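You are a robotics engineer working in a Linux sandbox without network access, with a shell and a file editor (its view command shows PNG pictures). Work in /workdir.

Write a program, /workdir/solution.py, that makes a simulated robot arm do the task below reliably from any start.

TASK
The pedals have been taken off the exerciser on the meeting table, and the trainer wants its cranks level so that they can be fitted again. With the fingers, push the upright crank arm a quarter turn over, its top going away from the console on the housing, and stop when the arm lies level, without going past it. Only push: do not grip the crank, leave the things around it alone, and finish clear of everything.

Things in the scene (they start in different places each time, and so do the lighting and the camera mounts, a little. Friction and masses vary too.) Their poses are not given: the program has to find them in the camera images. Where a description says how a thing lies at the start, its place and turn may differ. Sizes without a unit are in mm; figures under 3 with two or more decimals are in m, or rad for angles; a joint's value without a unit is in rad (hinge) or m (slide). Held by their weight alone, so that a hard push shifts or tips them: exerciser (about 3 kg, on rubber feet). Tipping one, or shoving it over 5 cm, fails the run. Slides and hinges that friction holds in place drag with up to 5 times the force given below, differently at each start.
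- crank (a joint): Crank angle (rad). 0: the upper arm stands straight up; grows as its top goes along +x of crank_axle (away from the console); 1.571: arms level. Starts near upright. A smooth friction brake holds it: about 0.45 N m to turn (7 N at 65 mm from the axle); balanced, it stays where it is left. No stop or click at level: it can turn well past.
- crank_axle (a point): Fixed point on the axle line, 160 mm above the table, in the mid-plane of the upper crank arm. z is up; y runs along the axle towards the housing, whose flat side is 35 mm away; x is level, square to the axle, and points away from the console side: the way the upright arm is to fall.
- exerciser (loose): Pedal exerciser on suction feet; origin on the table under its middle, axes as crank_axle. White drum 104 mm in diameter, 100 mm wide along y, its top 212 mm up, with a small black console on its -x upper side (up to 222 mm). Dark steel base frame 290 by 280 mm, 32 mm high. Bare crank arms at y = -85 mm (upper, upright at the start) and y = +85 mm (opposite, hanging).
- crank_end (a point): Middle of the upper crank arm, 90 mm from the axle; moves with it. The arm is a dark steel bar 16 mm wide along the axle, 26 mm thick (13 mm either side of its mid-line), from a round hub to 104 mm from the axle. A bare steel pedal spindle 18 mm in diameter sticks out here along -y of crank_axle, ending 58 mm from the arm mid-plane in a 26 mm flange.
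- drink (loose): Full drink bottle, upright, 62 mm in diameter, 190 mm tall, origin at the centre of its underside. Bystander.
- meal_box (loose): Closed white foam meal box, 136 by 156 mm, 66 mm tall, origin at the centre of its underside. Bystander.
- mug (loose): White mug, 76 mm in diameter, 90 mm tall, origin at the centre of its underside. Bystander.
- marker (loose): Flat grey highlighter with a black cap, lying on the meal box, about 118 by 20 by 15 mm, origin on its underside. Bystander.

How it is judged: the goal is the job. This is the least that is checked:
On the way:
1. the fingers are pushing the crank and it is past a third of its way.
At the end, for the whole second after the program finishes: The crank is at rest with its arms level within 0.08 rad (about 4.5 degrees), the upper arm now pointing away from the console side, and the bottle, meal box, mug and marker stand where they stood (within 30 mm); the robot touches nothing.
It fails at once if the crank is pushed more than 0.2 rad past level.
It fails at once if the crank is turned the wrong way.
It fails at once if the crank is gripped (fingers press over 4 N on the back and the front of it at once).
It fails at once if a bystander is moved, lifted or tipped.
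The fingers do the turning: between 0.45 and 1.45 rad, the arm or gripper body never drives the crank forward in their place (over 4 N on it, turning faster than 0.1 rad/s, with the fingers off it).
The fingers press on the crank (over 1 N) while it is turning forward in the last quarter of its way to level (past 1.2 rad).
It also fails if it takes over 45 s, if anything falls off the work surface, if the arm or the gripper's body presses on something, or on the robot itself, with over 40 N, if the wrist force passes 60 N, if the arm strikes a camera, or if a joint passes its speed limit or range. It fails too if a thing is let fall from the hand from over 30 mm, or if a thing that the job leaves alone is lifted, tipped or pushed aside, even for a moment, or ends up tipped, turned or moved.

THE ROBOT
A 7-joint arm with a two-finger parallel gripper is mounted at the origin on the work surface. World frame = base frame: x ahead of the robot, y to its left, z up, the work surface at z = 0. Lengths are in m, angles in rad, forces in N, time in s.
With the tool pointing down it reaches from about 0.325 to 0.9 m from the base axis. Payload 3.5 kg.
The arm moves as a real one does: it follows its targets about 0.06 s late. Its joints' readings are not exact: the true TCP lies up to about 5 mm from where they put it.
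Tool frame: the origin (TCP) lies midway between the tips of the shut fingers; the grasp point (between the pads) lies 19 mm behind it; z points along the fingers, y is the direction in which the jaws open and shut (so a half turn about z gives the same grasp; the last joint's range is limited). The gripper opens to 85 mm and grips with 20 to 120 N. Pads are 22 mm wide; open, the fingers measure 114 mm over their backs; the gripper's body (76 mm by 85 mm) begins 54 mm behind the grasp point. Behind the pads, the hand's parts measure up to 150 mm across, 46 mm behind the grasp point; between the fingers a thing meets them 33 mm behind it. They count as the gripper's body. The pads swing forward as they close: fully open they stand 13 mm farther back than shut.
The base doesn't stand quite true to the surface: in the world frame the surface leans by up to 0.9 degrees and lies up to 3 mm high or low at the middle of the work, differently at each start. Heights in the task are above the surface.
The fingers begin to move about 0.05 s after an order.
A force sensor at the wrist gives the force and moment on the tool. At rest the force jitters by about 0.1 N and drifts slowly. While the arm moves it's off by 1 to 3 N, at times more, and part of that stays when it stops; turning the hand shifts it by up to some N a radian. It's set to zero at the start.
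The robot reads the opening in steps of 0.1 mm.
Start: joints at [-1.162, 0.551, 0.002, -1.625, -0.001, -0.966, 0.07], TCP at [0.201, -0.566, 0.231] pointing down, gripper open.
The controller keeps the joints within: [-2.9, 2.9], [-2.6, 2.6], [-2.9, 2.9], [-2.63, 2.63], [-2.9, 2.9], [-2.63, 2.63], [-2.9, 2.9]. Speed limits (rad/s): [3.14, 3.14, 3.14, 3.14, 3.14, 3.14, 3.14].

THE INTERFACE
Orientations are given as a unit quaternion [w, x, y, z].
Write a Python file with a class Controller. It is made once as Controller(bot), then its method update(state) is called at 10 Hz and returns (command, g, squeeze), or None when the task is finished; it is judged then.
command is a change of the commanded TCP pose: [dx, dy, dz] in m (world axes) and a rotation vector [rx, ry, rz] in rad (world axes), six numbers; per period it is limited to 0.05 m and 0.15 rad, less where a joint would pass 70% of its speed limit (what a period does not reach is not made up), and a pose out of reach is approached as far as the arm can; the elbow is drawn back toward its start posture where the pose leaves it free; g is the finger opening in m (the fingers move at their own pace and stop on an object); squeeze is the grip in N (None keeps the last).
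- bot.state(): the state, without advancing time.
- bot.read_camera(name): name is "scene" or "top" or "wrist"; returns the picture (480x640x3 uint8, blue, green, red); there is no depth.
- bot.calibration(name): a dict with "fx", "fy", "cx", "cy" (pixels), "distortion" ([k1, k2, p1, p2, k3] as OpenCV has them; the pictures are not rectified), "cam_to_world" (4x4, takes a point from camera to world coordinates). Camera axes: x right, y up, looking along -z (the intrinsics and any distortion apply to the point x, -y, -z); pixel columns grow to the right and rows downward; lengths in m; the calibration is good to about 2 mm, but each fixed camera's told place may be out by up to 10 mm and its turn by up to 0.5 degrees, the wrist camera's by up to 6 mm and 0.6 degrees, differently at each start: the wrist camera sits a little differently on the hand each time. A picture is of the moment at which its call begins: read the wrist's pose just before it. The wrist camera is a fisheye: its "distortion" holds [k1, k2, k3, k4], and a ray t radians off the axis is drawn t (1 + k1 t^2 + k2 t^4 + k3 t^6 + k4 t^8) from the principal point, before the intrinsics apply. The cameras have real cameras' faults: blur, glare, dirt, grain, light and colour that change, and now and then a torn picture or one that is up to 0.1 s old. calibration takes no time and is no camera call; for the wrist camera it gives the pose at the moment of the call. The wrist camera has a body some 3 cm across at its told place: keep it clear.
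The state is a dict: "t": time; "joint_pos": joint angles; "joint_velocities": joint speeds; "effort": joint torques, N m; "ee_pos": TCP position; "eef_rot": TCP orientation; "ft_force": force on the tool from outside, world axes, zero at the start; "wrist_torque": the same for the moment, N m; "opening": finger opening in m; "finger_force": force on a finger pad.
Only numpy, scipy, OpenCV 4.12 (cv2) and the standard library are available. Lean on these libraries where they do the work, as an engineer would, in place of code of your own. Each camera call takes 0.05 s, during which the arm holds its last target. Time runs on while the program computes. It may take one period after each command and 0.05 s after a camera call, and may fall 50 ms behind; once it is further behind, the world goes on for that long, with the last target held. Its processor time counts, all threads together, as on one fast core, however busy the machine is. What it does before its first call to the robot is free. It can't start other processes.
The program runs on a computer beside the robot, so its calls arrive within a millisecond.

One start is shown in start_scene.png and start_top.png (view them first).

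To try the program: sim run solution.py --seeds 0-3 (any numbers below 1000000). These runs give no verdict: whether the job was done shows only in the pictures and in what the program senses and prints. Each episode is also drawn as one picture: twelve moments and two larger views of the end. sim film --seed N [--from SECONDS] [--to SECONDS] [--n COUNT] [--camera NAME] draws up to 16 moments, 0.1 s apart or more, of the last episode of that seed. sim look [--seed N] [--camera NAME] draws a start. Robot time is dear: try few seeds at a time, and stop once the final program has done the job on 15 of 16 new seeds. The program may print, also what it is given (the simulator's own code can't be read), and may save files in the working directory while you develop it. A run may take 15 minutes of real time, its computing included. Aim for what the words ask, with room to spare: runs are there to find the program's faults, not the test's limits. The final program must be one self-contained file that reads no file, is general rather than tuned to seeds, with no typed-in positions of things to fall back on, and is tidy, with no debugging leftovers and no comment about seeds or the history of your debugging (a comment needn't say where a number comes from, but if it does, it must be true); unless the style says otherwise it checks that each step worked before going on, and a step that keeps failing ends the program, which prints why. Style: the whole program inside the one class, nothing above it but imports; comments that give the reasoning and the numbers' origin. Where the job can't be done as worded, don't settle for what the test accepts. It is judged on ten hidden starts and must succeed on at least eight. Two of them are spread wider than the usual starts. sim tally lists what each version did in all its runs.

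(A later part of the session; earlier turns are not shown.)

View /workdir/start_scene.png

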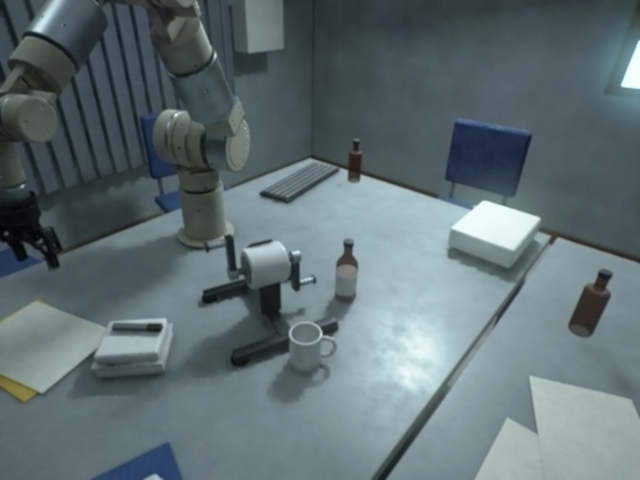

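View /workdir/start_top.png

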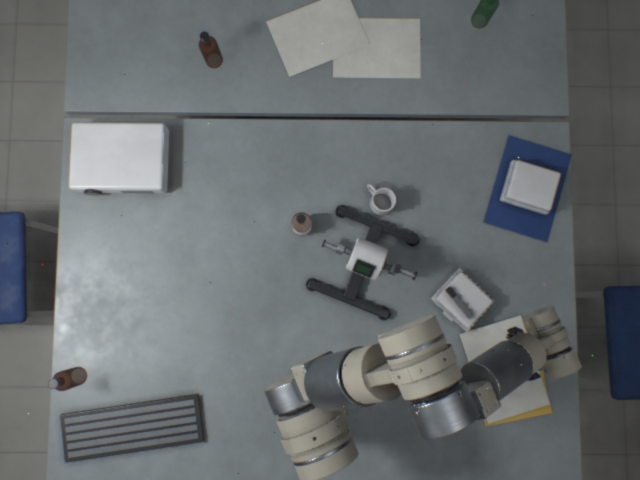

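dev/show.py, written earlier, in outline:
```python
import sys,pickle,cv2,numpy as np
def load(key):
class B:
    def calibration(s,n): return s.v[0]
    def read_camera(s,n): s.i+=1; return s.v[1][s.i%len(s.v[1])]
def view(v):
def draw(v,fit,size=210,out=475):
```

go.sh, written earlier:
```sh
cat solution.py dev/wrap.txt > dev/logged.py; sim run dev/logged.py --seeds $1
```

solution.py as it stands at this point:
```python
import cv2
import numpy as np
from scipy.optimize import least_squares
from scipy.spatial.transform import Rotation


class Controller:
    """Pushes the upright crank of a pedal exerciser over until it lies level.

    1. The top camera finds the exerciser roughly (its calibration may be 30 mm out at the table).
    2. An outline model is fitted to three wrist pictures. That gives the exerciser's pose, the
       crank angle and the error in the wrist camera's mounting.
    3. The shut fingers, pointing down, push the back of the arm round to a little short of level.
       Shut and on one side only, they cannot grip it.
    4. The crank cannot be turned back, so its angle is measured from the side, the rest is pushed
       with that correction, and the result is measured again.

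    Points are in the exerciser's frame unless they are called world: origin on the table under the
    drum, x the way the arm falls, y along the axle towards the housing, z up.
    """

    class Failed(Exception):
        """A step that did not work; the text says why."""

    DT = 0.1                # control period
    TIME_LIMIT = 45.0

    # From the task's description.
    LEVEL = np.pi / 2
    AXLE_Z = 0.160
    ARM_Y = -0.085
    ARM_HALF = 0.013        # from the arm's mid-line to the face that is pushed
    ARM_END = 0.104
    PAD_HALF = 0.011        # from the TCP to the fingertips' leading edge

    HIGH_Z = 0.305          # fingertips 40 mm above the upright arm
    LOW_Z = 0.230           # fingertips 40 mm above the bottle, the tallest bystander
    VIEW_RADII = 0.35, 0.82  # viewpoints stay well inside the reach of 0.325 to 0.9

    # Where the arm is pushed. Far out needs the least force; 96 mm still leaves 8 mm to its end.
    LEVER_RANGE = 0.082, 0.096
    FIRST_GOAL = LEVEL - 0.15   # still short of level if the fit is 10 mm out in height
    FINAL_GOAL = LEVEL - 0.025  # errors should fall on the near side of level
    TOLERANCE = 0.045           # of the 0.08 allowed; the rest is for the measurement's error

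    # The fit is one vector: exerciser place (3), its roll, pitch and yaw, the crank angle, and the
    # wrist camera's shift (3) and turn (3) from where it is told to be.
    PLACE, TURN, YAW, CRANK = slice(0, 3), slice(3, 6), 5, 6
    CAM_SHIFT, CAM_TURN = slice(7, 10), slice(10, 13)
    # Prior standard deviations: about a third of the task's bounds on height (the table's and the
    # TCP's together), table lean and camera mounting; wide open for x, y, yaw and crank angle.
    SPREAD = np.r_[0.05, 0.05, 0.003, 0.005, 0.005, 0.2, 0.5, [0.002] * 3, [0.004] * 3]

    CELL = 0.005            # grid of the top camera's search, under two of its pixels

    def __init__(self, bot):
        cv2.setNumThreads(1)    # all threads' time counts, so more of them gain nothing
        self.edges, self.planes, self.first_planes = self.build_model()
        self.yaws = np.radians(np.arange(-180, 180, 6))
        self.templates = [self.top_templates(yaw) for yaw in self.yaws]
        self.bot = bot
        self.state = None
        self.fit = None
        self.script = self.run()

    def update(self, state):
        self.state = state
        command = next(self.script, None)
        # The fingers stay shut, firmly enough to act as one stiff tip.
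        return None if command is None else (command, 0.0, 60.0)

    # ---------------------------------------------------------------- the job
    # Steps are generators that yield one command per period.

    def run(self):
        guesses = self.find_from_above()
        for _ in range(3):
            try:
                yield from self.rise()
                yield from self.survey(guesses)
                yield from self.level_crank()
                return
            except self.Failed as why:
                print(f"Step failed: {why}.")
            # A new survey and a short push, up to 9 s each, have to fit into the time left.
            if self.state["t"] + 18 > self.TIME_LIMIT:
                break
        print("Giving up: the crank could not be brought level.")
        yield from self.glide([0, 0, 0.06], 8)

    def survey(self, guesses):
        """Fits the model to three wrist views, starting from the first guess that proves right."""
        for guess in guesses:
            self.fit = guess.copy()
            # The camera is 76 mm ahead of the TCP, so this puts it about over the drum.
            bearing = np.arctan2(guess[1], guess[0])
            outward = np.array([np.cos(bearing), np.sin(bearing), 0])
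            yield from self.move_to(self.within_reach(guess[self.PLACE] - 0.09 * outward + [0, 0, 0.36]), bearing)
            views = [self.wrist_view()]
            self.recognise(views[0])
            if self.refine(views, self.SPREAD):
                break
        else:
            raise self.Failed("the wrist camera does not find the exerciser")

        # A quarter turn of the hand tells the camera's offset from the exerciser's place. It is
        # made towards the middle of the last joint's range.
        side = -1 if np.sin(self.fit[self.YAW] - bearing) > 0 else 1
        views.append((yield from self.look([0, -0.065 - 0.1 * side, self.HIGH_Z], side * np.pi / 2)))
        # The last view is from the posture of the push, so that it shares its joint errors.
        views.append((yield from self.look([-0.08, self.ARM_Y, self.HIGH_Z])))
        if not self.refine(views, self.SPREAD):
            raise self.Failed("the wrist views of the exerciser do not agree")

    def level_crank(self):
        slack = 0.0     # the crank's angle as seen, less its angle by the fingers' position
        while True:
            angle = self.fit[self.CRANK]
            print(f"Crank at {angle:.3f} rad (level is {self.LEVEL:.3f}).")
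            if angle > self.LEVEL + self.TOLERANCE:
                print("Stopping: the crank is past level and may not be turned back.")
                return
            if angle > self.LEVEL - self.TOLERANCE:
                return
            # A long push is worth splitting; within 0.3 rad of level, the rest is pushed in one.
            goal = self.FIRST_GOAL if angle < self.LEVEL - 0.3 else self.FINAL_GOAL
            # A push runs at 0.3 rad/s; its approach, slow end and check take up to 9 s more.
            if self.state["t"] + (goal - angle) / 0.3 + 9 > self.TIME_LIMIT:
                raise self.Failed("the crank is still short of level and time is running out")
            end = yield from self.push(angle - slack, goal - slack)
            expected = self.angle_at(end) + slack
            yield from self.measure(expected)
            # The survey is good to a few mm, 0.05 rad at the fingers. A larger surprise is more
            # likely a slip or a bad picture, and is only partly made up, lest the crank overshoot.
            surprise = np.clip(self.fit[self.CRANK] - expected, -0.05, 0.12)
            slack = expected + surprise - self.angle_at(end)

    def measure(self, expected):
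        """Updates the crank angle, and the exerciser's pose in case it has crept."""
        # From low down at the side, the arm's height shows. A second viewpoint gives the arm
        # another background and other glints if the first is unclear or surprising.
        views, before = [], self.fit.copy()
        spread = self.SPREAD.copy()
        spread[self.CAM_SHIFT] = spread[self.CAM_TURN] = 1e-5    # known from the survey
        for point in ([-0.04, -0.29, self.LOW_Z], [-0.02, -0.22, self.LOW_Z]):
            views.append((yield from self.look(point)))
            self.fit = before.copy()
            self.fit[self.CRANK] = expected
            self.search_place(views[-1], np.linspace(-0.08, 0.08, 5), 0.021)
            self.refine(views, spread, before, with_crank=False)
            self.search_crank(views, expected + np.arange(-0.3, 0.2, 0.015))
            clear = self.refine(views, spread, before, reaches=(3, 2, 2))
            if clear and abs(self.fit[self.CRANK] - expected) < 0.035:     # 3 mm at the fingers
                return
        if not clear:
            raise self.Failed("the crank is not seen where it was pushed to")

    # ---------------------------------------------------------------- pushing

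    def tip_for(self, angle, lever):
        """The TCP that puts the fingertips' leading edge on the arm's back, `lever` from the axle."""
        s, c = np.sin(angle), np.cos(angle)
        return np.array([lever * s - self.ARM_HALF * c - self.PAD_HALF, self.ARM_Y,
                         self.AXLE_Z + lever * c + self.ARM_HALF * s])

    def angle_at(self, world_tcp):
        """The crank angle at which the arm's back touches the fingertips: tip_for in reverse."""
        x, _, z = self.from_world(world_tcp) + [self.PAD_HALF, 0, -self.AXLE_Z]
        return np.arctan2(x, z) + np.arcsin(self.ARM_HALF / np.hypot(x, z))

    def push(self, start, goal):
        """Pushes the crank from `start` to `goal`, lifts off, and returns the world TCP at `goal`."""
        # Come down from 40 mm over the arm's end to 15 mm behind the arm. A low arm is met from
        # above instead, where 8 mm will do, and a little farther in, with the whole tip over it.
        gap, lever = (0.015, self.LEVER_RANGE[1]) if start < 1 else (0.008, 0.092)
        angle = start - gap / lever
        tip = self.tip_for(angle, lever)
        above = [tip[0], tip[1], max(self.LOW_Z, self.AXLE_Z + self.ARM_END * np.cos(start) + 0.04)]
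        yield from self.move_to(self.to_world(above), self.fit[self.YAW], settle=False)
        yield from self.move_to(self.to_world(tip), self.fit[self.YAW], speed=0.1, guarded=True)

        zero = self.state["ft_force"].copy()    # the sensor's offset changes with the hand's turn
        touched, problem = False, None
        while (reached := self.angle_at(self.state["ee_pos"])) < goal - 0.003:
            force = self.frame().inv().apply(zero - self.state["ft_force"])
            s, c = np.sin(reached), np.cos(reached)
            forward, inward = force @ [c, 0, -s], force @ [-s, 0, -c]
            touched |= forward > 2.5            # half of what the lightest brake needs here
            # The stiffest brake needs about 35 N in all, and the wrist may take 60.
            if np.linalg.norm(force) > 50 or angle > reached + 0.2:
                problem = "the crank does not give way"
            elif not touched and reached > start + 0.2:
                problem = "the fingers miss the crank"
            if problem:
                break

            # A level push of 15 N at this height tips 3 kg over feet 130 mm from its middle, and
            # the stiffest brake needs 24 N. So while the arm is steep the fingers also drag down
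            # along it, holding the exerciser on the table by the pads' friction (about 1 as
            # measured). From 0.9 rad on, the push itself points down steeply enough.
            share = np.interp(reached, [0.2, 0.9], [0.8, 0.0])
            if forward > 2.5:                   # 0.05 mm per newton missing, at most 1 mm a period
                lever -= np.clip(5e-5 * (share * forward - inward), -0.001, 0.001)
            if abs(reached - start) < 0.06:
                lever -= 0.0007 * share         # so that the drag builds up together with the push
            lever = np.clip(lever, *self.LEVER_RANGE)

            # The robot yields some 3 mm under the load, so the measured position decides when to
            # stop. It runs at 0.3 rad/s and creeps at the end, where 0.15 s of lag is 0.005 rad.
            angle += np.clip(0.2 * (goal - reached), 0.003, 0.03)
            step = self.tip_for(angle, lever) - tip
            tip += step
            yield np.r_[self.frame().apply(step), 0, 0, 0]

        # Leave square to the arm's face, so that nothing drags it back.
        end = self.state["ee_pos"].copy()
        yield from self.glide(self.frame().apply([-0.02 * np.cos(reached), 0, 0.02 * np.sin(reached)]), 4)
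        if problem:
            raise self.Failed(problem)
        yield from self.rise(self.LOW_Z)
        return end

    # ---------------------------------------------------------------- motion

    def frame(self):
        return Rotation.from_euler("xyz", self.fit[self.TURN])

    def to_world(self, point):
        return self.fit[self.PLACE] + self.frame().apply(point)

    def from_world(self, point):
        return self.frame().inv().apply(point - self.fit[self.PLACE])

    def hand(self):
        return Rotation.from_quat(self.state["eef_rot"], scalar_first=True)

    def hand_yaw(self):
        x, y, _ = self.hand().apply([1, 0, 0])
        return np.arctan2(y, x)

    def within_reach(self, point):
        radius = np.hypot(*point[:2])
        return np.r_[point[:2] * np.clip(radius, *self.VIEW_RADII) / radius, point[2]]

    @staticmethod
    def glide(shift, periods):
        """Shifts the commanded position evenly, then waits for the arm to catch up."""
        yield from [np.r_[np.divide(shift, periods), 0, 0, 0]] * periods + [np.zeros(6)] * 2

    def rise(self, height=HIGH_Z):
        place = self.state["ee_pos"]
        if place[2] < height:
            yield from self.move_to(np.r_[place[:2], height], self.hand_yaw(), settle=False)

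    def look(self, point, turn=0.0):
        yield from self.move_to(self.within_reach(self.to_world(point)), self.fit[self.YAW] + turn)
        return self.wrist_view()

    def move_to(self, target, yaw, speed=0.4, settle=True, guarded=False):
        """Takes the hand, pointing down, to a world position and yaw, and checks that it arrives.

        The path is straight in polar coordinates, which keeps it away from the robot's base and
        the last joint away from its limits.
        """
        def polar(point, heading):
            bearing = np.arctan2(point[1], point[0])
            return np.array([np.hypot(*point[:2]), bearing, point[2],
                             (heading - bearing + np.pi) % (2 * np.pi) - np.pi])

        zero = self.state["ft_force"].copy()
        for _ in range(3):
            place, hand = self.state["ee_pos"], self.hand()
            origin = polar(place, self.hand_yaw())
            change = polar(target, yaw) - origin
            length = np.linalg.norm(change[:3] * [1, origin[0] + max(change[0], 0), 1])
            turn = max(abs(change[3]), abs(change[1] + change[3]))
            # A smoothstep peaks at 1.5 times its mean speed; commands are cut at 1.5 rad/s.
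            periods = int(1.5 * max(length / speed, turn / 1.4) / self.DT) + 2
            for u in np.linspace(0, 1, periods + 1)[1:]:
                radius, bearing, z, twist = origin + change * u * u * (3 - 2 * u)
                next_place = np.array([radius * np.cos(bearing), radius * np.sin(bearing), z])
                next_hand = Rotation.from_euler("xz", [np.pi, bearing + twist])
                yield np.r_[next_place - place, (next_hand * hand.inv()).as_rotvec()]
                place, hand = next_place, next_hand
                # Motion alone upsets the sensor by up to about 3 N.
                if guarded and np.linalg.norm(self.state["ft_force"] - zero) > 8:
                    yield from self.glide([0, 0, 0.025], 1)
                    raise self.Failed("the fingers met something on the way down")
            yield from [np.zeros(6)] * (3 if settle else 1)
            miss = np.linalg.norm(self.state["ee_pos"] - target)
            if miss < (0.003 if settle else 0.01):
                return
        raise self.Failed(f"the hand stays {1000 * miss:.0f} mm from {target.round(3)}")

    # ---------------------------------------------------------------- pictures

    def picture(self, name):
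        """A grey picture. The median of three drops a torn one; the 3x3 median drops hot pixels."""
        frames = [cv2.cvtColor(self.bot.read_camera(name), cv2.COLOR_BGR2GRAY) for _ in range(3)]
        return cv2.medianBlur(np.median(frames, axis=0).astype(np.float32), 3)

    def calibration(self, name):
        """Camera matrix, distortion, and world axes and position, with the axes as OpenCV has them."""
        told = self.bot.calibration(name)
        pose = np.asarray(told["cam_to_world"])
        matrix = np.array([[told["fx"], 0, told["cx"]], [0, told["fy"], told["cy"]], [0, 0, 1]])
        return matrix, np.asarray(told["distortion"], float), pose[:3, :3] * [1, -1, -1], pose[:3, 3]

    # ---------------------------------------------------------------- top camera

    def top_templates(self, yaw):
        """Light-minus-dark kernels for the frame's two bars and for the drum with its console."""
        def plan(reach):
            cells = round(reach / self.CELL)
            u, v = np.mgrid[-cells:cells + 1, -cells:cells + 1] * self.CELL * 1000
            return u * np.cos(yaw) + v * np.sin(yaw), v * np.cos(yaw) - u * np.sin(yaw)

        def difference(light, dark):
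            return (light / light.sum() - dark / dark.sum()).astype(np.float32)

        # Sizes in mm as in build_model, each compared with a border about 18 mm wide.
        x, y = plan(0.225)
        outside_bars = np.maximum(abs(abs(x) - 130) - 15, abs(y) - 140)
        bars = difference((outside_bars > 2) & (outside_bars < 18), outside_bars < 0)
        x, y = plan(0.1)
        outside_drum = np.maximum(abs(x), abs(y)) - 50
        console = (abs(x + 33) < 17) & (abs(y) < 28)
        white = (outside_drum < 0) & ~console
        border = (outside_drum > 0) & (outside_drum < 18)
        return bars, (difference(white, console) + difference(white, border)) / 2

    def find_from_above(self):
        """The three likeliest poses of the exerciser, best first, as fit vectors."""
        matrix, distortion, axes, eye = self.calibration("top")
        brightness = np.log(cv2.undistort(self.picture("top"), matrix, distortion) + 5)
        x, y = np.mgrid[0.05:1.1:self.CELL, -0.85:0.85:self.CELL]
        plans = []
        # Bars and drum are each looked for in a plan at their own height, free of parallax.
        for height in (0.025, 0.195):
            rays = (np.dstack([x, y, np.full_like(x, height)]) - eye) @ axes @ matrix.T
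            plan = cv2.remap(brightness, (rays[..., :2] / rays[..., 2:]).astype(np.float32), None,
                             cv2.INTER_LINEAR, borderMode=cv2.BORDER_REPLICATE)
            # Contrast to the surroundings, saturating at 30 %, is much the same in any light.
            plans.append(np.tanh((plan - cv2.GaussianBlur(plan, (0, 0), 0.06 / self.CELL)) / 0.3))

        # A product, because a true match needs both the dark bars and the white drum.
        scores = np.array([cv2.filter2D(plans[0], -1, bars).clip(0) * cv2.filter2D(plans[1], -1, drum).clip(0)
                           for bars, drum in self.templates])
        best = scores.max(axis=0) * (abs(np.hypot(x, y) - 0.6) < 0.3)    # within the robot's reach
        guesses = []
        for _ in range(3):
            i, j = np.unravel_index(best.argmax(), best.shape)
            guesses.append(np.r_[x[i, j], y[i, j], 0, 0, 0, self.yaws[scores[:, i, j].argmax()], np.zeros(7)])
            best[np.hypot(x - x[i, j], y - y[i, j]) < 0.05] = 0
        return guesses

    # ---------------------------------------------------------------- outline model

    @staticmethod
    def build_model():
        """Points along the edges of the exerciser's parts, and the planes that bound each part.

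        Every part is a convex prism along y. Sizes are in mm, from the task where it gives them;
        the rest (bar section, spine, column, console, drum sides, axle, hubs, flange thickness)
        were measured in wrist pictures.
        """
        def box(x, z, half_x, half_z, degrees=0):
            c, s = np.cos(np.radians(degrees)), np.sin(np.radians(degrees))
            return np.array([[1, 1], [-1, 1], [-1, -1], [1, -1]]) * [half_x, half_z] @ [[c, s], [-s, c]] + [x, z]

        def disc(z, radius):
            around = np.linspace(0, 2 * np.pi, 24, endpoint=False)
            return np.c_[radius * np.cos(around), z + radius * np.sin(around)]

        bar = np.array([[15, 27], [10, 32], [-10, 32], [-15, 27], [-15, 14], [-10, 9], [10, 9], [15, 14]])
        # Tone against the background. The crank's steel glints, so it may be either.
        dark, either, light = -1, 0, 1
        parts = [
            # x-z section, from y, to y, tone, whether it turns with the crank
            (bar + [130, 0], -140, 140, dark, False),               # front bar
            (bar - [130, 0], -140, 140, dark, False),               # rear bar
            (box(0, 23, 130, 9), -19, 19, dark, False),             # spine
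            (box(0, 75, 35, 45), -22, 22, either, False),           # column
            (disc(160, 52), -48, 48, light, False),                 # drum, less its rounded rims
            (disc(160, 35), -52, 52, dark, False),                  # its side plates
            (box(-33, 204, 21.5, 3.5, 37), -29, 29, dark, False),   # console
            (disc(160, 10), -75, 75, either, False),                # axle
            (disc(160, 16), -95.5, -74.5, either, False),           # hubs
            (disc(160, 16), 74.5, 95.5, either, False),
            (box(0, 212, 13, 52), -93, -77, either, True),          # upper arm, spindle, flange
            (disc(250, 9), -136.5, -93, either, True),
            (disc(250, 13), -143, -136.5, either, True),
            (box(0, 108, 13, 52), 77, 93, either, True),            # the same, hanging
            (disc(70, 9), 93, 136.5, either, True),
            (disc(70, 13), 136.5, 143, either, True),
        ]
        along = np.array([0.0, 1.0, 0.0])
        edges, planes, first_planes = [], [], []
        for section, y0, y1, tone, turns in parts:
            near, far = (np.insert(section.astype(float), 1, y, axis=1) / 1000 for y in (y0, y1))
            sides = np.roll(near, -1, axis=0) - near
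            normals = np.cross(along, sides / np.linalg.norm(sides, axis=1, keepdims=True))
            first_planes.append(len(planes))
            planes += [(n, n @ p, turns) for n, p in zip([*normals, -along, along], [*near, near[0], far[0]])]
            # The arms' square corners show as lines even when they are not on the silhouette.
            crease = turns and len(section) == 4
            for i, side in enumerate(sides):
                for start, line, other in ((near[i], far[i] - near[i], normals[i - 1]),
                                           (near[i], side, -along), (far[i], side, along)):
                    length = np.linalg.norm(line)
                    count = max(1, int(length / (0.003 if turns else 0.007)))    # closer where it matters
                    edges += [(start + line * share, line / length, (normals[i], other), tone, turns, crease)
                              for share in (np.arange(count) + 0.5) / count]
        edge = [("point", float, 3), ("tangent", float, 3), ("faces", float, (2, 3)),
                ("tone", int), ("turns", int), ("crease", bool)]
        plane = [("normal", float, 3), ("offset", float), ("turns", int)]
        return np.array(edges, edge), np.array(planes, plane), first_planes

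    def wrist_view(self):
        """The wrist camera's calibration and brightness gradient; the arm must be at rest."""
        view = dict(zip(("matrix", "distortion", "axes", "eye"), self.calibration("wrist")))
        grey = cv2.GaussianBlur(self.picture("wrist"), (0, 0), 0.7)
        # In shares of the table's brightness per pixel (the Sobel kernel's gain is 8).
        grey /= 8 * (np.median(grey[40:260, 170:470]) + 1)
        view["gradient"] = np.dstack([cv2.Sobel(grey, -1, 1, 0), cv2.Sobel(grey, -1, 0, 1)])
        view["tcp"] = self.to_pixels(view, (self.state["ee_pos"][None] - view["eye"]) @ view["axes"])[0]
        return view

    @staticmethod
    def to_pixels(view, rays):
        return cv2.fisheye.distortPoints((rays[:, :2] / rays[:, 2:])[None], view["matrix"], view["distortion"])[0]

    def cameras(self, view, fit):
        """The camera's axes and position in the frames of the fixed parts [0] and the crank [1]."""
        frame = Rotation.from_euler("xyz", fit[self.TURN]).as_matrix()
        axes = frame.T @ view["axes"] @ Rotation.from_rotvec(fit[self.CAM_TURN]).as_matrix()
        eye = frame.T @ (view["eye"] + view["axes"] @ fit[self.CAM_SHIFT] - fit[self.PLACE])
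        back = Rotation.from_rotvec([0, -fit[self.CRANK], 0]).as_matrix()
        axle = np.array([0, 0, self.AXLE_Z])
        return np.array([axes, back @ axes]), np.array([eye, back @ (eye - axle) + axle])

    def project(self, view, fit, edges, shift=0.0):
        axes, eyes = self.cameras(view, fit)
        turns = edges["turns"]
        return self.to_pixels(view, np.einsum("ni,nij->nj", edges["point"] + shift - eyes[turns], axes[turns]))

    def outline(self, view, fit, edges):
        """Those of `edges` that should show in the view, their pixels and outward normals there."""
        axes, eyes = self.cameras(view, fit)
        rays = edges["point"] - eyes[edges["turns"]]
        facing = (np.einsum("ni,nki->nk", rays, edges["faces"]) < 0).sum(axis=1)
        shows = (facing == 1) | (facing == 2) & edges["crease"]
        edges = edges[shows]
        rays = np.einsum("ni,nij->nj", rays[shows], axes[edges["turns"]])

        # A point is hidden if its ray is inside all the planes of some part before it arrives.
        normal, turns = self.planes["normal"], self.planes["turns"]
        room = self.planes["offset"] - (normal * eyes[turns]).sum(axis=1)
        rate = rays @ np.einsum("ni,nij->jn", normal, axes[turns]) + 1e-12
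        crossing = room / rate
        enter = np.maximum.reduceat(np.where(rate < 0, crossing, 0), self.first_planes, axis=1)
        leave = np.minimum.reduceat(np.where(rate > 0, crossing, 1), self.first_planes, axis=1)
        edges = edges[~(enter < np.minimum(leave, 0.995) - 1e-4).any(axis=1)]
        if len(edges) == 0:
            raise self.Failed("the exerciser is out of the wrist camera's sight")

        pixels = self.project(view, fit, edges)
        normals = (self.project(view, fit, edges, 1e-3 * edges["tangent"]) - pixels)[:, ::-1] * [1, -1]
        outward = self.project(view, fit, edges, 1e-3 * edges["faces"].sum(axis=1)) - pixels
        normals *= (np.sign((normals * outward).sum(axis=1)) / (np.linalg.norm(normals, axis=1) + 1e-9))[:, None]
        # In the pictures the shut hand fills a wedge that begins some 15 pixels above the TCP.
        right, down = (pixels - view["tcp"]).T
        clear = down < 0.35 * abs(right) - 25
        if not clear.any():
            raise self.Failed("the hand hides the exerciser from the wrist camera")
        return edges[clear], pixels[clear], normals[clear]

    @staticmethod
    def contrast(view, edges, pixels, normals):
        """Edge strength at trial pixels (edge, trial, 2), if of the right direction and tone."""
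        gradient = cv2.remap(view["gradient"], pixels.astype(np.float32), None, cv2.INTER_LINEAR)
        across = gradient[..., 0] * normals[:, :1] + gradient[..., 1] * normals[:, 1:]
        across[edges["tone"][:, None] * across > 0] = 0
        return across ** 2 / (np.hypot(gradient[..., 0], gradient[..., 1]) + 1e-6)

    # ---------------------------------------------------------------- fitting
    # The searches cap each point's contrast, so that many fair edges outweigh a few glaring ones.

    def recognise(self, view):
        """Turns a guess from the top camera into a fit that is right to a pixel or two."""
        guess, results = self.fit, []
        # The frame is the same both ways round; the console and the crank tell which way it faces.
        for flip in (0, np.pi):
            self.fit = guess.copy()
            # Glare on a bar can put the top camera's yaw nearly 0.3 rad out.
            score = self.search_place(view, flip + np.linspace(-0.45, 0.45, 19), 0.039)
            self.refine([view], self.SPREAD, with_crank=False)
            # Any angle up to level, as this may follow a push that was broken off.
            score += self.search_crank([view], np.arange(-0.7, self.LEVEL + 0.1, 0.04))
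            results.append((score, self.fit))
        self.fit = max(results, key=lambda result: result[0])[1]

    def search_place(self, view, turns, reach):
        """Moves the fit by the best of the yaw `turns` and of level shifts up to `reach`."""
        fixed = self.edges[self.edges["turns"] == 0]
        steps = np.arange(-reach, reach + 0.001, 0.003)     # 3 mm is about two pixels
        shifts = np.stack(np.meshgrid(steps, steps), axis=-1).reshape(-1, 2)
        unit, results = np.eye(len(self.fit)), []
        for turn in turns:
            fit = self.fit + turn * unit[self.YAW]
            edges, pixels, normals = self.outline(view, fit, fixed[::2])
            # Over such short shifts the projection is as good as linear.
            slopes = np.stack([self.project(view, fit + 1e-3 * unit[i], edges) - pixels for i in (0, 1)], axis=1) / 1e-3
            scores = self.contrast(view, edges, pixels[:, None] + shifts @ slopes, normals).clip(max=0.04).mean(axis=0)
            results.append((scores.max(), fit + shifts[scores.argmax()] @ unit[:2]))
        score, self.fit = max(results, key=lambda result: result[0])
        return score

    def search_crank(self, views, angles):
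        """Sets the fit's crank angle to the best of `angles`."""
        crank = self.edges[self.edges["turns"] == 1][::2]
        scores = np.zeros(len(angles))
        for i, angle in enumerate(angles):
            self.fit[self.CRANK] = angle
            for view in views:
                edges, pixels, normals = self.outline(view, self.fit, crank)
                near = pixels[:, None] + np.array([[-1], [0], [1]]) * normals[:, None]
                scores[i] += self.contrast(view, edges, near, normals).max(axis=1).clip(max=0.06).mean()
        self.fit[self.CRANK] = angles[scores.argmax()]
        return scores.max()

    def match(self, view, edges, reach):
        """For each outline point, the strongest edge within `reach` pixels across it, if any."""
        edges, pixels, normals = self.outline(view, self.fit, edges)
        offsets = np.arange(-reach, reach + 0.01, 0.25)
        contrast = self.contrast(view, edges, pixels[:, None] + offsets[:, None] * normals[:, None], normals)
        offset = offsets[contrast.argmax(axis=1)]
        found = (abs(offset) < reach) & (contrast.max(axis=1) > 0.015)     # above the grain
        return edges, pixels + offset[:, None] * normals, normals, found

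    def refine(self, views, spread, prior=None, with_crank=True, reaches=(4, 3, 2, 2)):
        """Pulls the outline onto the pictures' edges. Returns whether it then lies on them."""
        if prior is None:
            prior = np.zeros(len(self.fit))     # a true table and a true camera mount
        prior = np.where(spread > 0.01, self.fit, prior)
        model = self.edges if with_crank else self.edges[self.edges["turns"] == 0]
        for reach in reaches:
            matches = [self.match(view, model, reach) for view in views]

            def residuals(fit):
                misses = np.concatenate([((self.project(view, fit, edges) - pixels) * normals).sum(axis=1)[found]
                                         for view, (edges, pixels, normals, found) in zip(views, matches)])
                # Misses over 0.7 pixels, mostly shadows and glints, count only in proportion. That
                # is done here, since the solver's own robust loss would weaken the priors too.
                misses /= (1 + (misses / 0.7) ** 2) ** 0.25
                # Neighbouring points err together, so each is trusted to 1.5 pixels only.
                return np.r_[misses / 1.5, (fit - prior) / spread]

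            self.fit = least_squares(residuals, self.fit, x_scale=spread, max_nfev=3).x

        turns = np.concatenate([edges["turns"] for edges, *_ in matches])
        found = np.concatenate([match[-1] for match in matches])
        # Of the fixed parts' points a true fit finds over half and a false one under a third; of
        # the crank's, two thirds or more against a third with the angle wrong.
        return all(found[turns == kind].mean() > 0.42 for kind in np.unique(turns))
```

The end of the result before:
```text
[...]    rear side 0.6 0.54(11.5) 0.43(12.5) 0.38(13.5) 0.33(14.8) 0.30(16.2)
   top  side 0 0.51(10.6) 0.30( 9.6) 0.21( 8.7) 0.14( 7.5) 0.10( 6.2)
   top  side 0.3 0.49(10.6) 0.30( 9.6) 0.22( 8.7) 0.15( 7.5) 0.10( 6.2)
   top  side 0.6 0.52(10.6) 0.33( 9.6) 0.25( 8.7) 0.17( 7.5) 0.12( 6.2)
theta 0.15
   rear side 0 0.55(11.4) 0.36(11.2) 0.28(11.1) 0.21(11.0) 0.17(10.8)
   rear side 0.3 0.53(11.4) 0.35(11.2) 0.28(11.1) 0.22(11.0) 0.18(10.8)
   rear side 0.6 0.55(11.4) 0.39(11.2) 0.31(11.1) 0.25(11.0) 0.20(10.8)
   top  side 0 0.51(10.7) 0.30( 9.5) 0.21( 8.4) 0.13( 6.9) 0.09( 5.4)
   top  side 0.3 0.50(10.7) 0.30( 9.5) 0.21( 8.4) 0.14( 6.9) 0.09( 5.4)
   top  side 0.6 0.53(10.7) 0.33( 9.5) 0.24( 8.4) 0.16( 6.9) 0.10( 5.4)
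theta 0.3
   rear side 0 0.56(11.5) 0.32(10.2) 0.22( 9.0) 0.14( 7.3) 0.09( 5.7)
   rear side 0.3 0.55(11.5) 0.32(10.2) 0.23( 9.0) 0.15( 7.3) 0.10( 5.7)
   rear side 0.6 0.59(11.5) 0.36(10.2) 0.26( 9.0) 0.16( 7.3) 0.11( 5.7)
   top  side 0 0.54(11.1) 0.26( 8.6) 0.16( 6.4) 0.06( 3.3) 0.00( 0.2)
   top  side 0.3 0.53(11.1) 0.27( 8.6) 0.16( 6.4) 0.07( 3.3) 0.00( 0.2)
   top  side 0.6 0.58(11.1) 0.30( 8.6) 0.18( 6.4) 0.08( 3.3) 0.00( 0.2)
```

```bash
cd /workdir; cp solution.py dev/v7.py; python3 - <<'E'
s=open('solution.py').read()
def rep(a,b):
    global s
    assert s.count(a)==1,a
    s=s.replace(a,b)
def between(a,b,new):
    global s
    i,j=s.index(a),s.index(b); s=s[:i]+new+s[j:]
between("    3. The shut fingers","    Points are in","""    3. The shut fingertips press on the arm's top end and carry it half way over. Pressing down
       keeps the exerciser from sliding while the push is still mostly level.
    4. They move to the back of the arm and push it down to a little short of level.
    5. The crank may not be turned back, so its angle is measured from the side, the rest is pushed
       with that correction, and the result is measured again.

    The hand points down throughout. Shut and touching one face at a time, it cannot grip the arm.
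""")
between("    # Where the arm is pushed.","    FIRST_GOAL =","    HALF_WAY = 0.85             # from here a push on the arm's back points more down than along\n")
rep("""    TOLERANCE = 0.045           # of the 0.08 allowed; the rest is for the measurement's error
""","""    TOLERANCE = 0.045           # of the 0.08 allowed; the rest is for the measurement's error
    FORCE_LIMIT = 52.0          # the stiffest brake needs about 48 N in all; the wrist may take 60
""")
rep("""                yield from self.level_crank()
""","""                if self.fit[self.CRANK] < self.HALF_WAY - 0.2:
                    yield from self.tip_over()
                yield from self.level_crank()
""")
rep("""            # A new survey and a short push, up to 9 s each, have to fit into the time left.
            if self.state["t"] + 18 > self.TIME_LIMIT:
                break
""","""            # A new survey and a short push, up to 9 s each, have to fit into the time left.
            if self.state["t"] + 18 > self.TIME_LIMIT or self.shoved:
                break
""")
rep("        self.fit = None\n","        self.fit = None\n        self.shoved = False     # once the exerciser has slid, another try would only shove it on\n")
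rep("""    def level_crank(self):
""","""    def tip_over(self):
        print(f"Crank at {self.fit[self.CRANK]:.3f} rad at the start.")
        if self.state["t"] + 13 > self.TIME_LIMIT:      # this step takes up to 11 s
            raise self.Failed("there is no time left to turn the crank")
        yield from self.carry(self.fit[self.CRANK], self.HALF_WAY)
        yield from self.measure(self.HALF_WAY, [[-0.05, self.ARM_Y, self.HIGH_Z]])
        if self.fit[self.CRANK] < self.HALF_WAY - 0.2:
            raise self.Failed("the crank did not follow the fingers")

    def level_crank(self):
""")
rep("            yield from self.measure(expected)\n","""            # From low down at the side, the arm's height shows best.
            yield from self.measure(expected, [[-0.04, -0.29, self.LOW_Z], [-0.02, -0.22, self.LOW_Z]])
""")
rep("def measure(self, expected):","def measure(self, expected, viewpoints):")
rep("""        # From low down at the side, the arm's height shows. A second viewpoint gives the arm
        # another background and other glints if the first is unclear or surprising.
""","""        # A further viewpoint, with another background and other glints, is used only if the result
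        # so far is unclear or surprising.
""")
rep("for point in ([-0.04, -0.29, self.LOW_Z], [-0.02, -0.22, self.LOW_Z]):","for point in viewpoints:")
between("    def tip_for(self","    # ---------------------------------------------------------------- motion",'''    def on_arm(self, angle, out, ahead):
        """The point of the arm that is `out` from the axle and `ahead` of its mid-line."""
        s, c = np.sin(angle), np.cos(angle)
        return np.array([out * s + ahead * c, self.ARM_Y, self.AXLE_Z + out * c - ahead * s])

    def tip_on_end(self, angle):
        """The TCP that rests the fingertips on the arm's end, and the direction they press in.

        They sit on its front corner, where pressing down works least against the turn. Past
        upright the contact passes to their own rear edge, 10 mm in from that corner.
        """
        ahead = self.ARM_HALF if angle < 0 else self.ARM_HALF - 0.010
        tip = self.on_arm(angle, self.ARM_END, ahead) + [0.001 if angle < 0 else self.PAD_HALF, 0, 0]
        lean = max(angle, 0)
        return tip, -np.array([np.sin(lean), 0, np.cos(lean)])

    def tip_on_back(self, angle):
        """The TCP that puts the fingertips' leading edge on the arm's back."""
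        # Far out needs the least force; 96 mm leaves 8 mm to the end. Working inwards makes the
        # pads' friction point down as well.
        lever = np.interp(angle, [0.7, 1.2], [0.096, 0.091])
        return self.on_arm(angle, lever, -self.ARM_HALF) - [self.PAD_HALF, 0, 0]

    def angle_at(self, world_tcp):
        """The crank angle at which the arm's back touches the fingertips: tip_on_back in reverse."""
        x, _, z = self.from_world(world_tcp) + [self.PAD_HALF, 0, -self.AXLE_Z]
        return np.arctan2(x, z) + np.arcsin(self.ARM_HALF / np.hypot(x, z))

    def come_down(self, tip, height):
        """Lowers the fingertips from `height` to `tip`, and takes the free force reading there."""
        yield from self.move_to(self.to_world([tip[0], tip[1], height]), self.fit[self.YAW], settle=False)
        yield from self.move_to(self.to_world(tip), self.fit[self.YAW], speed=0.12, guarded=True)
        self.free_force = self.state["ft_force"].copy()     # the offset changes with the hand's turn

    def force(self):
        """The force that the fingers put on the crank."""
        return self.frame().inv().apply(self.free_force - self.state["ft_force"])

    def carry(self, start, goal):
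        """Presses on the arm's end, carries it from `start` to `goal` by friction, and lifts off.

        A plain level push of 11 N on a steep arm can slide the exerciser on its feet, and 15 N
        tips it (3 kg, feet 130 mm from its middle, pushed 260 mm up). With 30 N pressing down
        first, it needs only about half the friction under its feet.
        """
        angle, depth, checked = start, -0.010, False    # start 10 mm off, twice the likely error
        rest, inward = self.tip_on_end(angle)
        tip = rest + depth * inward
        yield from self.come_down(tip, self.HIGH_Z)

        deadline = self.state["t"] + (goal - start) / 0.3 + 4   # 4 s over, to press and to look
        problem = None
        while angle < goal and not problem:
            force = self.force()
            press = force @ inward
            drag = force @ [-inward[2], 0, inward[0]]
            # The pads' friction measures about 1; they are asked for two thirds of it. Past
            # upright the arm's own slope helps to hold the exerciser, and less pressure will do.
            wanted = np.clip(1.5 * drag, np.interp(angle, [0, 0.4], [30, 20]), 38)
            # The robot is about 10 N/mm stiff, so this closes a third of the gap each period.
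            depth += np.clip(3.5e-5 * (wanted - press), -0.001, 0.001)
            # Creep forward while the pressure builds, lest it turn the crank back; then 0.3 rad/s.
            angle += np.interp(press / wanted, [0.1, 0.7, 0.9], [0, 0.005, 0.03])
            rest, inward = self.tip_on_end(angle)
            step = rest + depth * inward - tip
            tip += step
            yield np.r_[self.frame().apply(step), 0, 0, 0]

            if np.linalg.norm(force) > self.FORCE_LIMIT or self.state["t"] > deadline:
                problem = "the crank does not give way"
            elif depth > 0.014:
                problem = "the fingers are off the end of the arm"
            elif not checked and angle > start + 0.17:
                # The force cannot tell a turning crank from a sliding exerciser, but the camera
                # can: the fingers have gone 15 mm by now, and it should not have gone along.
                checked = True
                yield from [np.zeros(6)] * 2
                self.shoved = self.shift_seen() > 0.010
                if self.shoved:
                    problem = "the exerciser slides instead of the crank turning"

        yield from self.glide(self.frame().apply(-0.025 * inward), 4)
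        if problem:
            raise self.Failed(problem)
        yield from self.rise(self.HIGH_Z - 0.02)

    def shift_seen(self):
        """How far the exerciser has moved along x since it was last fitted."""
        before = self.fit
        self.search_place(self.wrist_view(), [-0.04, 0, 0.04, 0.08], 0.021)
        shift = self.frame().inv().apply(self.fit[self.PLACE] - before[self.PLACE])[0]
        # A turn about z moves the crank's side of the exerciser too.
        shift -= (self.fit[self.YAW] - before[self.YAW]) * self.ARM_Y
        self.fit = before
        return shift

    def push(self, start, goal):
        """Pushes the arm's back from `start` to `goal`, lifts off, and returns the last world TCP."""
        # Come down from 40 mm over the arm's end to 0.1 rad, 9 mm, behind the arm.
        angle = start - 0.1
        tip = self.tip_on_back(angle)
        yield from self.come_down(tip, max(self.LOW_Z, self.on_arm(start, self.ARM_END, 0)[2] + 0.04))

        # The robot yields some 3 mm under the load, so the measured position decides when to stop.
        touched, problem = False, None
        while (reached := self.angle_at(self.state["ee_pos"])) < goal - 0.003 and not problem:
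            # 0.3 rad/s, slowing to 0.05 rad/s, at which 0.15 s of lag is under 0.01 rad.
            angle += np.clip(0.25 * (goal - reached), 0.005, 0.03)
            step = self.tip_on_back(angle) - tip
            tip += step
            yield np.r_[self.frame().apply(step), 0, 0, 0]

            force = self.force()
            touched |= force @ [np.cos(reached), 0, -np.sin(reached)] > 2.5     # half the lightest brake
            if np.linalg.norm(force) > self.FORCE_LIMIT or angle > reached + 0.25:
                problem = "the crank does not give way"
            elif not touched and reached > start + 0.2:
                problem = "the fingers miss the crank"

        # Leave square to the arm's face, so that nothing drags it back.
        end = self.state["ee_pos"].copy()
        yield from self.glide(self.frame().apply([-0.02 * np.cos(reached), 0, 0.02 * np.sin(reached)]), 4)
        if problem:
            raise self.Failed(problem)
        yield from self.rise(self.LOW_Z)
        return end

''')
rep("        self.state = None\n","        self.state = None\n        self.free_force = None\n")
open('solution.py','w').write(s)
w=open('dev/wrap.txt').read()
i,j=w.index("        if names[-1:] == ['push'] and VERBOSE"),w.index("        if r is None:\n")
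w=w[:i]+"""        if names[-1:] in (['push'], ['carry']) and VERBOSE:
            L = s.script.gi_yieldfrom.gi_yieldfrom.gi_frame.f_locals
            if names[-1] == 'carry': print('   %.1f cmd %.3f depth %.1f press %.1f drag %.1f' % (st['t'], L['angle'], 1e3 * L['depth'], L['press'], L['drag']), s.force().round(1), (1e3 * s.from_world(st['ee_pos'])).round(1))
            elif len(s._log) % 3 == 0: print('   %.1f push %.3f' % (st['t'], L['reached']), s.force().round(1))
"""+w[j:]
w=w.replace("def measure(s, e):","def shift_seen(s):\n        r = super().shift_seen(); print('  shift', r); return r\n    def measure(s, e, v):").replace("measure(e)","measure(e, v)")
open('dev/wrap.txt','w').write(w)
E
sh dev/go.sh 5008
```

```text
seed 5008: ran (36.13 s, 1.02 s of it while the program computed)
  peaks (forces smoothed over 0.04 s; joint_speed as a share of its limit): {'wrist_N': 36.09, 'joint_speed': 0.39}
  printed:
      t 4.4 n 1 True [ 0.5912 -0.0166 -0.002  -0.0028 -0.0033  0.2311 -0.3019  0.      0.0003 -0.0008 -0.0024 -0.0012 -0.0004]
      t 9.3 n 3 True [ 0.5882 -0.0181 -0.0016 -0.0042 -0.0059  0.2383 -0.3008  0.0036  0.0036  0.0003 -0.002  -0.003  -0.0076]
    Crank at -0.301 rad at the start.
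       11.3 cmd -0.301 depth -9.0 press 0.0 drag 0.0 [0. 0. 0.] [-17.4 -85.  273. ]
       11.4 cmd -0.301 depth -8.0 press 0.2 drag 0.1 [ 0.1  0.  -0.2] [-17.3 -85.1 272.9]
       11.5 cmd -0.301 depth -7.0 press 0.2 drag 0.3 [ 0.3  0.3 -0.2] [-17.2 -85.1 271.7]
       11.6 cmd -0.301 depth -6.0 press -0.1 drag -0.3 [-0.3  0.1  0.1] [-17.  -85.1 270.6]
       11.7 cmd -0.301 depth -5.0 press -0.2 drag 0.0 [0.  0.3 0.2] [-16.9 -85.2 269.7]
       11.8 cmd -0.301 depth -4.0 press -0.1 drag 0.1 [ 0.1 -0.2  0.1] [-17.1 -85.1 268.5]
       11.9 cmd -0.301 depth -3.0 press 0.2 drag -0.3 [-0.3  0.1 -0.2] [-17.2 -85.1 267.5]
       12.0 cmd -0.301 depth -2.0 press 0.3 drag 0.1 [ 0.1 -0.1 -0.3] [-17.3 -85.  266.5]
       12.1 cmd -0.301 depth -1.0 press 0.4 drag -0.3 [-0.3 -0.2 -0.4] [-17.3 -85.  265.4]
       12.2 cmd -0.301 depth 0.0 press 0.4 drag 0.1 [ 0.1 -0.1 -0.4] [-17.3 -85.  264.4]
       12.3 cmd -0.301 depth 1.0 press 0.2 drag 0.1 [ 0.1 -0.1 -0.2] [-17.3 -85.  263.4]
       12.4 cmd -0.301 depth 2.0 press 0.2 drag -0.1 [-0.1 -0.3 -0.2] [-17.3 -85.  262.4]
       12.5 cmd -0.301 depth 3.0 press 0.3 drag 0.1 [ 0.1 -0.  -0.3] [-17.4 -85.  261.4]
       12.6 cmd -0.300 depth 3.9 press 5.0 drag 0.6 [ 0.6 -0.9 -5. ] [-17.3 -85.1 260.9]
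       12.7 cmd -0.298 depth 4.6 press 10.7 drag 1.9 [  1.9  -2.1 -10.7] [-17.3 -85.1 260.7]
       12.8 cmd -0.295 depth 5.1 press 15.4 drag 2.6 [  2.6  -2.9 -15.4] [-17.3 -85.2 260.5]
       12.9 cmd -0.290 depth 5.4 press 19.3 drag 3.3 [  3.3  -3.2 -19.3] [-17.2 -85.2 260.4]
       13.0 cmd -0.282 depth 5.7 press 21.7 drag 4.9 [  4.9  -3.9 -21.7] [-17.2 -85.2 260.3]
       13.1 cmd -0.265 depth 5.9 press 23.8 drag 6.9 [  6.9  -4.7 -23.8] [-17.1 -85.2 260.3]
       13.2 cmd -0.244 depth 6.1 press 24.8 drag 9.2 [  9.2  -4.8 -24.8] [-17.  -85.3 260.3]
       13.3 cmd -0.216 depth 6.2 press 26.7 drag 13.0 [ 13.   -5.2 -26.7] [-16.9 -85.3 260.2]
       13.4 cmd -0.186 depth 6.3 press 28.9 drag 16.2 [ 16.2  -5.8 -28.9] [-16.3 -85.3 260.2]
       13.5 cmd -0.156 depth 6.3 press 30.5 drag 15.2 [ 15.2  -6.8 -30.5] [-12.7 -85.4 260.8]
       13.6 cmd -0.126 depth 6.2 press 30.9 drag 13.4 [ 13.4  -7.3 -30.9] [ -9.1 -85.4 261.3]
       13.7 cmd -0.126 depth 6.2 press 30.9 drag 13.4 [ 12.5  -6.6 -31.9] [ -5.2 -85.4 261.7]
       13.8 cmd -0.126 depth 6.2 press 30.9 drag 13.4 [ 10.5  -6.3 -33.6] [ -1.8 -85.4 261.9]
      shift -1.6379674258048687e-18
       13.9 cmd -0.096 depth 6.1 press 32.4 drag 10.6 [ 10.6  -5.5 -32.4] [ -1.8 -85.4 261.9]
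       14.1 cmd -0.066 depth 6.2 press 29.5 drag 11.8 [ 11.8  -5.5 -29.5] [ -1.4 -85.4 262. ]
       14.2 cmd -0.036 depth 6.1 press 31.5 drag 10.3 [ 10.3  -6.9 -31.5] [  2.4 -85.5 262.1]
       14.3 cmd -0.006 depth 6.0 press 32.7 drag 8.6 [  8.6  -6.6 -32.7] [  6.3 -85.5 262.1]
       14.4 cmd 0.024 depth 5.9 press 32.1 drag 8.9 [  8.9  -6.8 -32.1] [ 10.  -85.5 262. ]
       14.5 cmd 0.054 depth 5.9 press 31.3 drag 8.5 [  7.7  -6.2 -31.5] [ 13.5 -85.5 261.8]
       14.6 cmd 0.084 depth 5.8 press 29.7 drag 8.7 [  7.1  -6.3 -30.2] [ 16.6 -85.5 261.6]
       14.7 cmd 0.114 depth 5.8 press 28.3 drag 8.7 [  6.3  -5.7 -28.9] [ 19.7 -85.5 261.2]
       14.8 cmd 0.144 depth 5.8 press 27.0 drag 9.1 [  6.   -5.2 -27.9] [ 22.8 -85.6 260.8]
       14.9 cmd 0.174 depth 5.8 press 25.9 drag 9.4 [  5.6  -5.3 -26.9] [ 25.9 -85.6 260.3]
       15.0 cmd 0.204 depth 5.9 press 25.1 drag 9.3 [  4.8  -4.7 -26.4] [ 29.  -85.6 259.7]
       15.1 cmd 0.234 depth 5.9 press 24.6 drag 9.5 [  4.3  -4.7 -26. ] [ 32.2 -85.6 259. ]
       15.2 cmd 0.264 depth 5.9 press 23.7 drag 9.5 [  3.7  -5.  -25.2] [ 35.3 -85.6 258.3]
       15.3 cmd 0.294 depth 5.9 press 22.8 drag 9.5 [  3.2  -4.5 -24.5] [ 38.4 -85.7 257.4]
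       15.4 cmd 0.324 depth 5.9 press 22.3 drag 9.4 [  2.6  -4.  -24.1] [ 41.4 -85.7 256.5]
       15.5 cmd 0.354 depth 5.9 press 21.7 drag 9.2 [  1.8  -4.2 -23.5] [ 44.4 -85.7 255.5]
       15.6 cmd 0.384 depth 5.9 press 21.0 drag 9.6 [  1.7  -3.8 -23.1] [ 47.4 -85.7 254.4]
       15.7 cmd 0.414 depth 5.9 press 20.5 drag 9.9 [  1.5  -3.5 -22.7] [ 50.3 -85.7 253.2]
       15.8 cmd 0.444 depth 5.9 press 20.0 drag 10.0 [  1.1  -3.7 -22.4] [ 53.1 -85.7 252. ]
       15.9 cmd 0.474 depth 6.0 press 18.9 drag 9.6 [  0.5  -2.9 -21.2] [ 55.9 -85.7 250.6]
       16.0 cmd 0.504 depth 6.0 press 18.6 drag 9.6 [  0.   -3.1 -20.9] [ 58.7 -85.8 249.2]
       16.1 cmd 0.534 depth 6.1 press 18.2 drag 9.7 [ -0.3  -2.7 -20.6] [ 61.5 -85.8 247.7]
       16.2 cmd 0.564 depth 6.2 press 18.1 drag 9.6 [ -0.9  -2.7 -20.4] [ 64.1 -85.8 246.1]
       16.3 cmd 0.593 depth 6.2 press 17.9 drag 9.5 [ -1.6  -2.8 -20.2] [ 66.8 -85.8 244.5]
       16.4 cmd 0.619 depth 6.3 press 17.3 drag 9.7 [ -1.7  -2.5 -19.8] [ 69.3 -85.8 242.8]
       16.5 cmd 0.646 depth 6.4 press 17.5 drag 9.8 [ -2.2  -2.4 -19.9] [ 71.7 -85.8 241.1]
       16.6 cmd 0.672 depth 6.5 press 17.3 drag 10.2 [ -2.3  -2.4 -19.9] [ 73.7 -85.8 239.6]
       16.7 cmd 0.696 depth 6.6 press 17.2 drag 10.0 [ -2.8  -1.9 -19.7] [ 75.8 -85.8 237.9]
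       16.8 cmd 0.721 depth 6.7 press 17.2 drag 9.8 [ -3.5  -1.4 -19.5] [ 77.8 -85.8 236.3]
       16.9 cmd 0.744 depth 6.8 press 16.8 drag 10.4 [ -3.3  -1.9 -19.4] [ 79.7 -85.8 234.6]
       17.0 cmd 0.766 depth 6.9 press 16.9 drag 9.9 [ -4.1  -1.4 -19.2] [ 81.6 -85.8 232.9]
       17.1 cmd 0.787 depth 7.0 press 16.5 drag 9.9 [ -4.3  -1.4 -18.8] [ 83.2 -85.8 231.4]
       17.2 cmd 0.811 depth 7.2 press 17.0 drag 9.9 [ -5.1  -1.7 -19. ] [ 84.9 -85.8 229.7]
       17.3 cmd 0.834 depth 7.3 press 16.9 drag 10.0 [ -5.4  -1.4 -18.9] [ 86.3 -85.8 228.2]
       17.4 cmd 0.858 depth 7.4 press 17.0 drag 10.3 [ -5.7  -1.6 -19. ] [ 88.  -85.8 226.4]
      expected 0.850
      t 20.1 n 1 True [ 0.589  -0.0176 -0.0016 -0.0028 -0.0108  0.2376  0.8526  0.0036  0.0036  0.0003 -0.002  -0.003  -0.0076]
    Crank at 0.853 rad (level is 1.571).
       22.4 push 0.757 [ 0.6  0.1 -0.2]
       22.7 push 0.856 [ 0.4  0.1 -0.1]
       23.0 push 0.924 [  4.9  -1.6 -11.3]
       23.3 push 1.017 [  2.7  -2.3 -12.5]
       23.6 push 1.107 [  0.3  -1.7 -13.8]
       23.9 push 1.196 [ -1.1  -1.9 -13.9]
       24.2 push 1.284 [ -2.7  -1.5 -13.6]
       24.5 push 1.366 [ -3.6  -1.2 -12.6]
       24.8 push 1.401 [ -3.7  -1.5 -13.1]
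       25.1 push 1.415 [ -3.4  -1.4 -12.8]
      expected 1.420
      t 27.9 n 1 True [ 0.5894 -0.0161 -0.0011 -0.0054 -0.0127  0.2369  1.4048  0.0036  0.0036  0.0003 -0.002  -0.003  -0.0076]
    Crank at 1.405 rad (level is 1.571).
       30.1 push 1.325 [0. 0. 0.]
       30.4 push 1.397 [0.4 0.  0.3]
       30.7 push 1.469 [  3.7  -1.6 -11.1]
       31.0 push 1.535 [  4.6  -2.  -11.1]
       31.3 push 1.558 [  4.2  -1.7 -11.1]
      expected 1.543
      t 34.3 n 1 True [ 0.5895 -0.0165 -0.001  -0.0057 -0.0124  0.2361  1.5538  0.0036  0.0036  0.0003 -0.002  -0.003  -0.0076]
    Crank at 1.554 rad (level is 1.571).
    saved 0.33942
seed 5008 drawn, picture: /workdir/pics/film_32_5008.png
1 run
```

```bash
cd /workdir; python3 - <<'E'
s=open('solution.py').read()
def rep(a,b):
    global s
    assert s.count(a)==1,a
    s=s.replace(a,b)
rep("# this step takes up to 11 s","# this step takes about 11 s")
rep("about 10 N/mm stiff, so this closes a third","about 7 N/mm stiff, so this closes a quarter")
rep("elif depth > 0.014:","elif depth > 0.016:     # 5 mm of give in the robot and twice the likely error")
rep("[0.1, 0.7, 0.9], [0, 0.005, 0.03]","[0.1, 0.65, 0.85], [0, 0.005, 0.03]")
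rep("first, it needs only about half the friction under its feet.","first, statics says that it needs only about half the friction under its feet.")
rep("""            # A long push is worth splitting; within 0.3 rad of level, the rest is pushed in one.
            goal = self.FIRST_GOAL if angle < self.LEVEL - 0.3 else self.FINAL_GOAL
            # A push runs at 0.3 rad/s; its approach, slow end and check take up to 9 s more.
            if self.state["t"] + (goal - angle) / 0.3 + 9 > self.TIME_LIMIT:
                raise self.Failed("the crank is still short of level and time is running out")
""","""            # A push runs at 0.3 rad/s; its approach, slow end and check take up to 7.5 s more.
            spare = self.TIME_LIMIT - self.state["t"] - (self.LEVEL - angle) / 0.3
            if spare < 7.5:
                raise self.Failed("the crank is still short of level and time is running out")
            # A long push is split in two if there is time for both.
            goal = self.FIRST_GOAL if angle < self.LEVEL - 0.3 and spare > 15 else self.FINAL_GOAL
""")
open('solution.py','w').write(s)
E
cat > dev/shift.py <<'E'
import sys; sys.path.insert(0,'dev')
from show import *
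for key in sys.argv[1:]:
    V,log,fits=load(key); f=[x[2] for x in fits if x[1]==3][0]; view(V[3]); o=[]
    for dx,dyaw in ((0,0),(.006,0),(.013,0),(.008,.06)):
        c.fit=f.copy(); c.fit[:3]-=c.frame().apply([dx,0,0]); c.fit[5]-=dyaw; o.append((round(1e3*(dx+.085*dyaw),1),round(float(1e3*c.shift_seen()),1)))
    print(key,'true vs seen mm',o)
E
python3 dev/shift.py 0.33942; sh dev/go.sh 58 | awk '!/cmd/ || NR%3==0'
```

```text
0.33942 true vs seen mm [(0.0, -0.0), (6.0, 6.5), (13.0, 15.3), (13.1, 16.3)]
seed 58: ran (34.08 s, 0.57 s of it while the program computed)
  peaks (forces smoothed over 0.04 s; joint_speed as a share of its limit): {'wrist_N': 20.96, 'joint_speed': 0.41}
  printed:
      t 4.6 n 1 True [ 0.4965  0.1035 -0.0016 -0.0028  0.0098 -0.6072  0.2156  0.      0.0002 -0.0007  0.0057  0.003   0.0009]
      t 9.2 n 3 True [ 0.4893  0.1023 -0.0017 -0.0052  0.0163 -0.6114  0.2156  0.0022  0.0056  0.0009  0.0031 -0.0023  0.0028]
    Crank at 0.216 rad at the start.
       11.2 cmd 0.216 depth -7.4 press -0.2 drag -0.2 [-0.1 -0.1  0.2] [ 36.3 -84.  271.5]
       11.5 cmd 0.216 depth -4.8 press -0.2 drag -0.5 [-0.5  0.1  0.3] [ 35.8 -84.  269. ]
       11.8 cmd 0.216 depth -2.2 press -0.0 drag -0.1 [-0.1  0.2  0.1] [ 35.2 -84.1 266.3]
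       12.1 cmd 0.216 depth 0.4 press -0.4 drag 0.2 [0.2 0.2 0.4] [ 34.7 -84.1 263.7]
       12.4 cmd 0.216 depth 3.0 press -0.5 drag -0.1 [0.  0.3 0.5] [ 34.1 -84.1 261.2]
       12.7 cmd 0.217 depth 5.4 press 6.8 drag 2.6 [ 1.1  0.6 -7.2] [ 33.8 -84.1 259.2]
       13.0 cmd 0.230 depth 6.5 press 15.7 drag 5.7 [  2.1   1.6 -16.6] [ 34.9 -84.1 258.7]
       13.3 cmd 0.294 depth 7.0 press 19.3 drag 6.4 [  1.1   1.3 -20.3] [ 38.3 -84.1 257.7]
       13.6 cmd 0.384 depth 7.3 press 19.2 drag 6.2 [ -0.8   1.9 -20.2] [ 46.9 -84.  254.7]
       13.9 cmd 0.414 depth 7.3 press 19.0 drag 6.2 [ -3.5   1.4 -19.4] [ 54.8 -84.  251.3]
      shift 0.0
       14.2 cmd 0.474 depth 7.5 press 17.4 drag 6.9 [ -1.2   1.2 -18.7] [ 55.  -83.9 251.2]
       14.5 cmd 0.564 depth 7.8 press 17.8 drag 6.2 [ -3.8   1.5 -18.5] [ 63.3 -83.9 246.6]
       14.8 cmd 0.654 depth 8.0 press 17.0 drag 6.0 [ -5.    1.5 -17.3] [ 70.9 -83.8 241.6]
       15.1 cmd 0.741 depth 8.4 press 17.0 drag 6.7 [ -6.    1.5 -17.3] [ 77.8 -83.7 236.2]
       15.4 cmd 0.831 depth 8.7 press 16.9 drag 6.7 [ -7.5   1.4 -16.6] [ 84.5 -83.7 230. ]
      expected 0.850
      t 18.2 n 1 True [ 0.4895  0.1028 -0.0023 -0.0046  0.0173 -0.6116  0.8631  0.0022  0.0056  0.0009  0.0031 -0.0023  0.0028]
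    Crank at 0.863 rad (level is 1.571).
       20.6 push 0.805 [0.1 0.4 0.1]
       20.9 push 0.896 [ 3.2  0.  -6.8]
       21.2 push 0.984 [ 1.7  1.  -8.5]
       21.5 push 1.075 [ 0.2  1.6 -9.8]
       21.8 push 1.164 [-1.8  1.8 -9.7]
       22.1 push 1.251 [-2.8  2.6 -9.8]
       22.4 push 1.337 [-2.5  2.2 -9.4]
       22.7 push 1.392 [-3.4  2.3 -9. ]
       23.0 push 1.410 [-3.7  2.8 -9.2]
      expected 1.420
      t 26.0 n 1 True [ 0.4898  0.1051 -0.0013 -0.0066  0.0168 -0.6124  1.4164  0.0022  0.0056  0.0009  0.0031 -0.0023  0.0028]
    Crank at 1.416 rad (level is 1.571).
       28.2 push 1.321 [-0.2 -0.  -0.4]
       28.5 push 1.421 [-0.1  0.1 -0.2]
       28.8 push 1.500 [ 1.9  0.  -7.7]
       29.1 push 1.541 [ 1.   0.4 -7.6]
       29.4 push 1.557 [ 1.5  0.3 -7.7]
      expected 1.544
      t 32.3 n 1 True [ 0.4897  0.1044 -0.001  -0.0071  0.0161 -0.6103  1.5595  0.0022  0.0056  0.0009  0.0031 -0.0023  0.0028]
    Crank at 1.560 rad (level is 1.571).
    saved 0.36922
seed 58 drawn, picture: /workdir/pics/film_33_58.png
1 run
```

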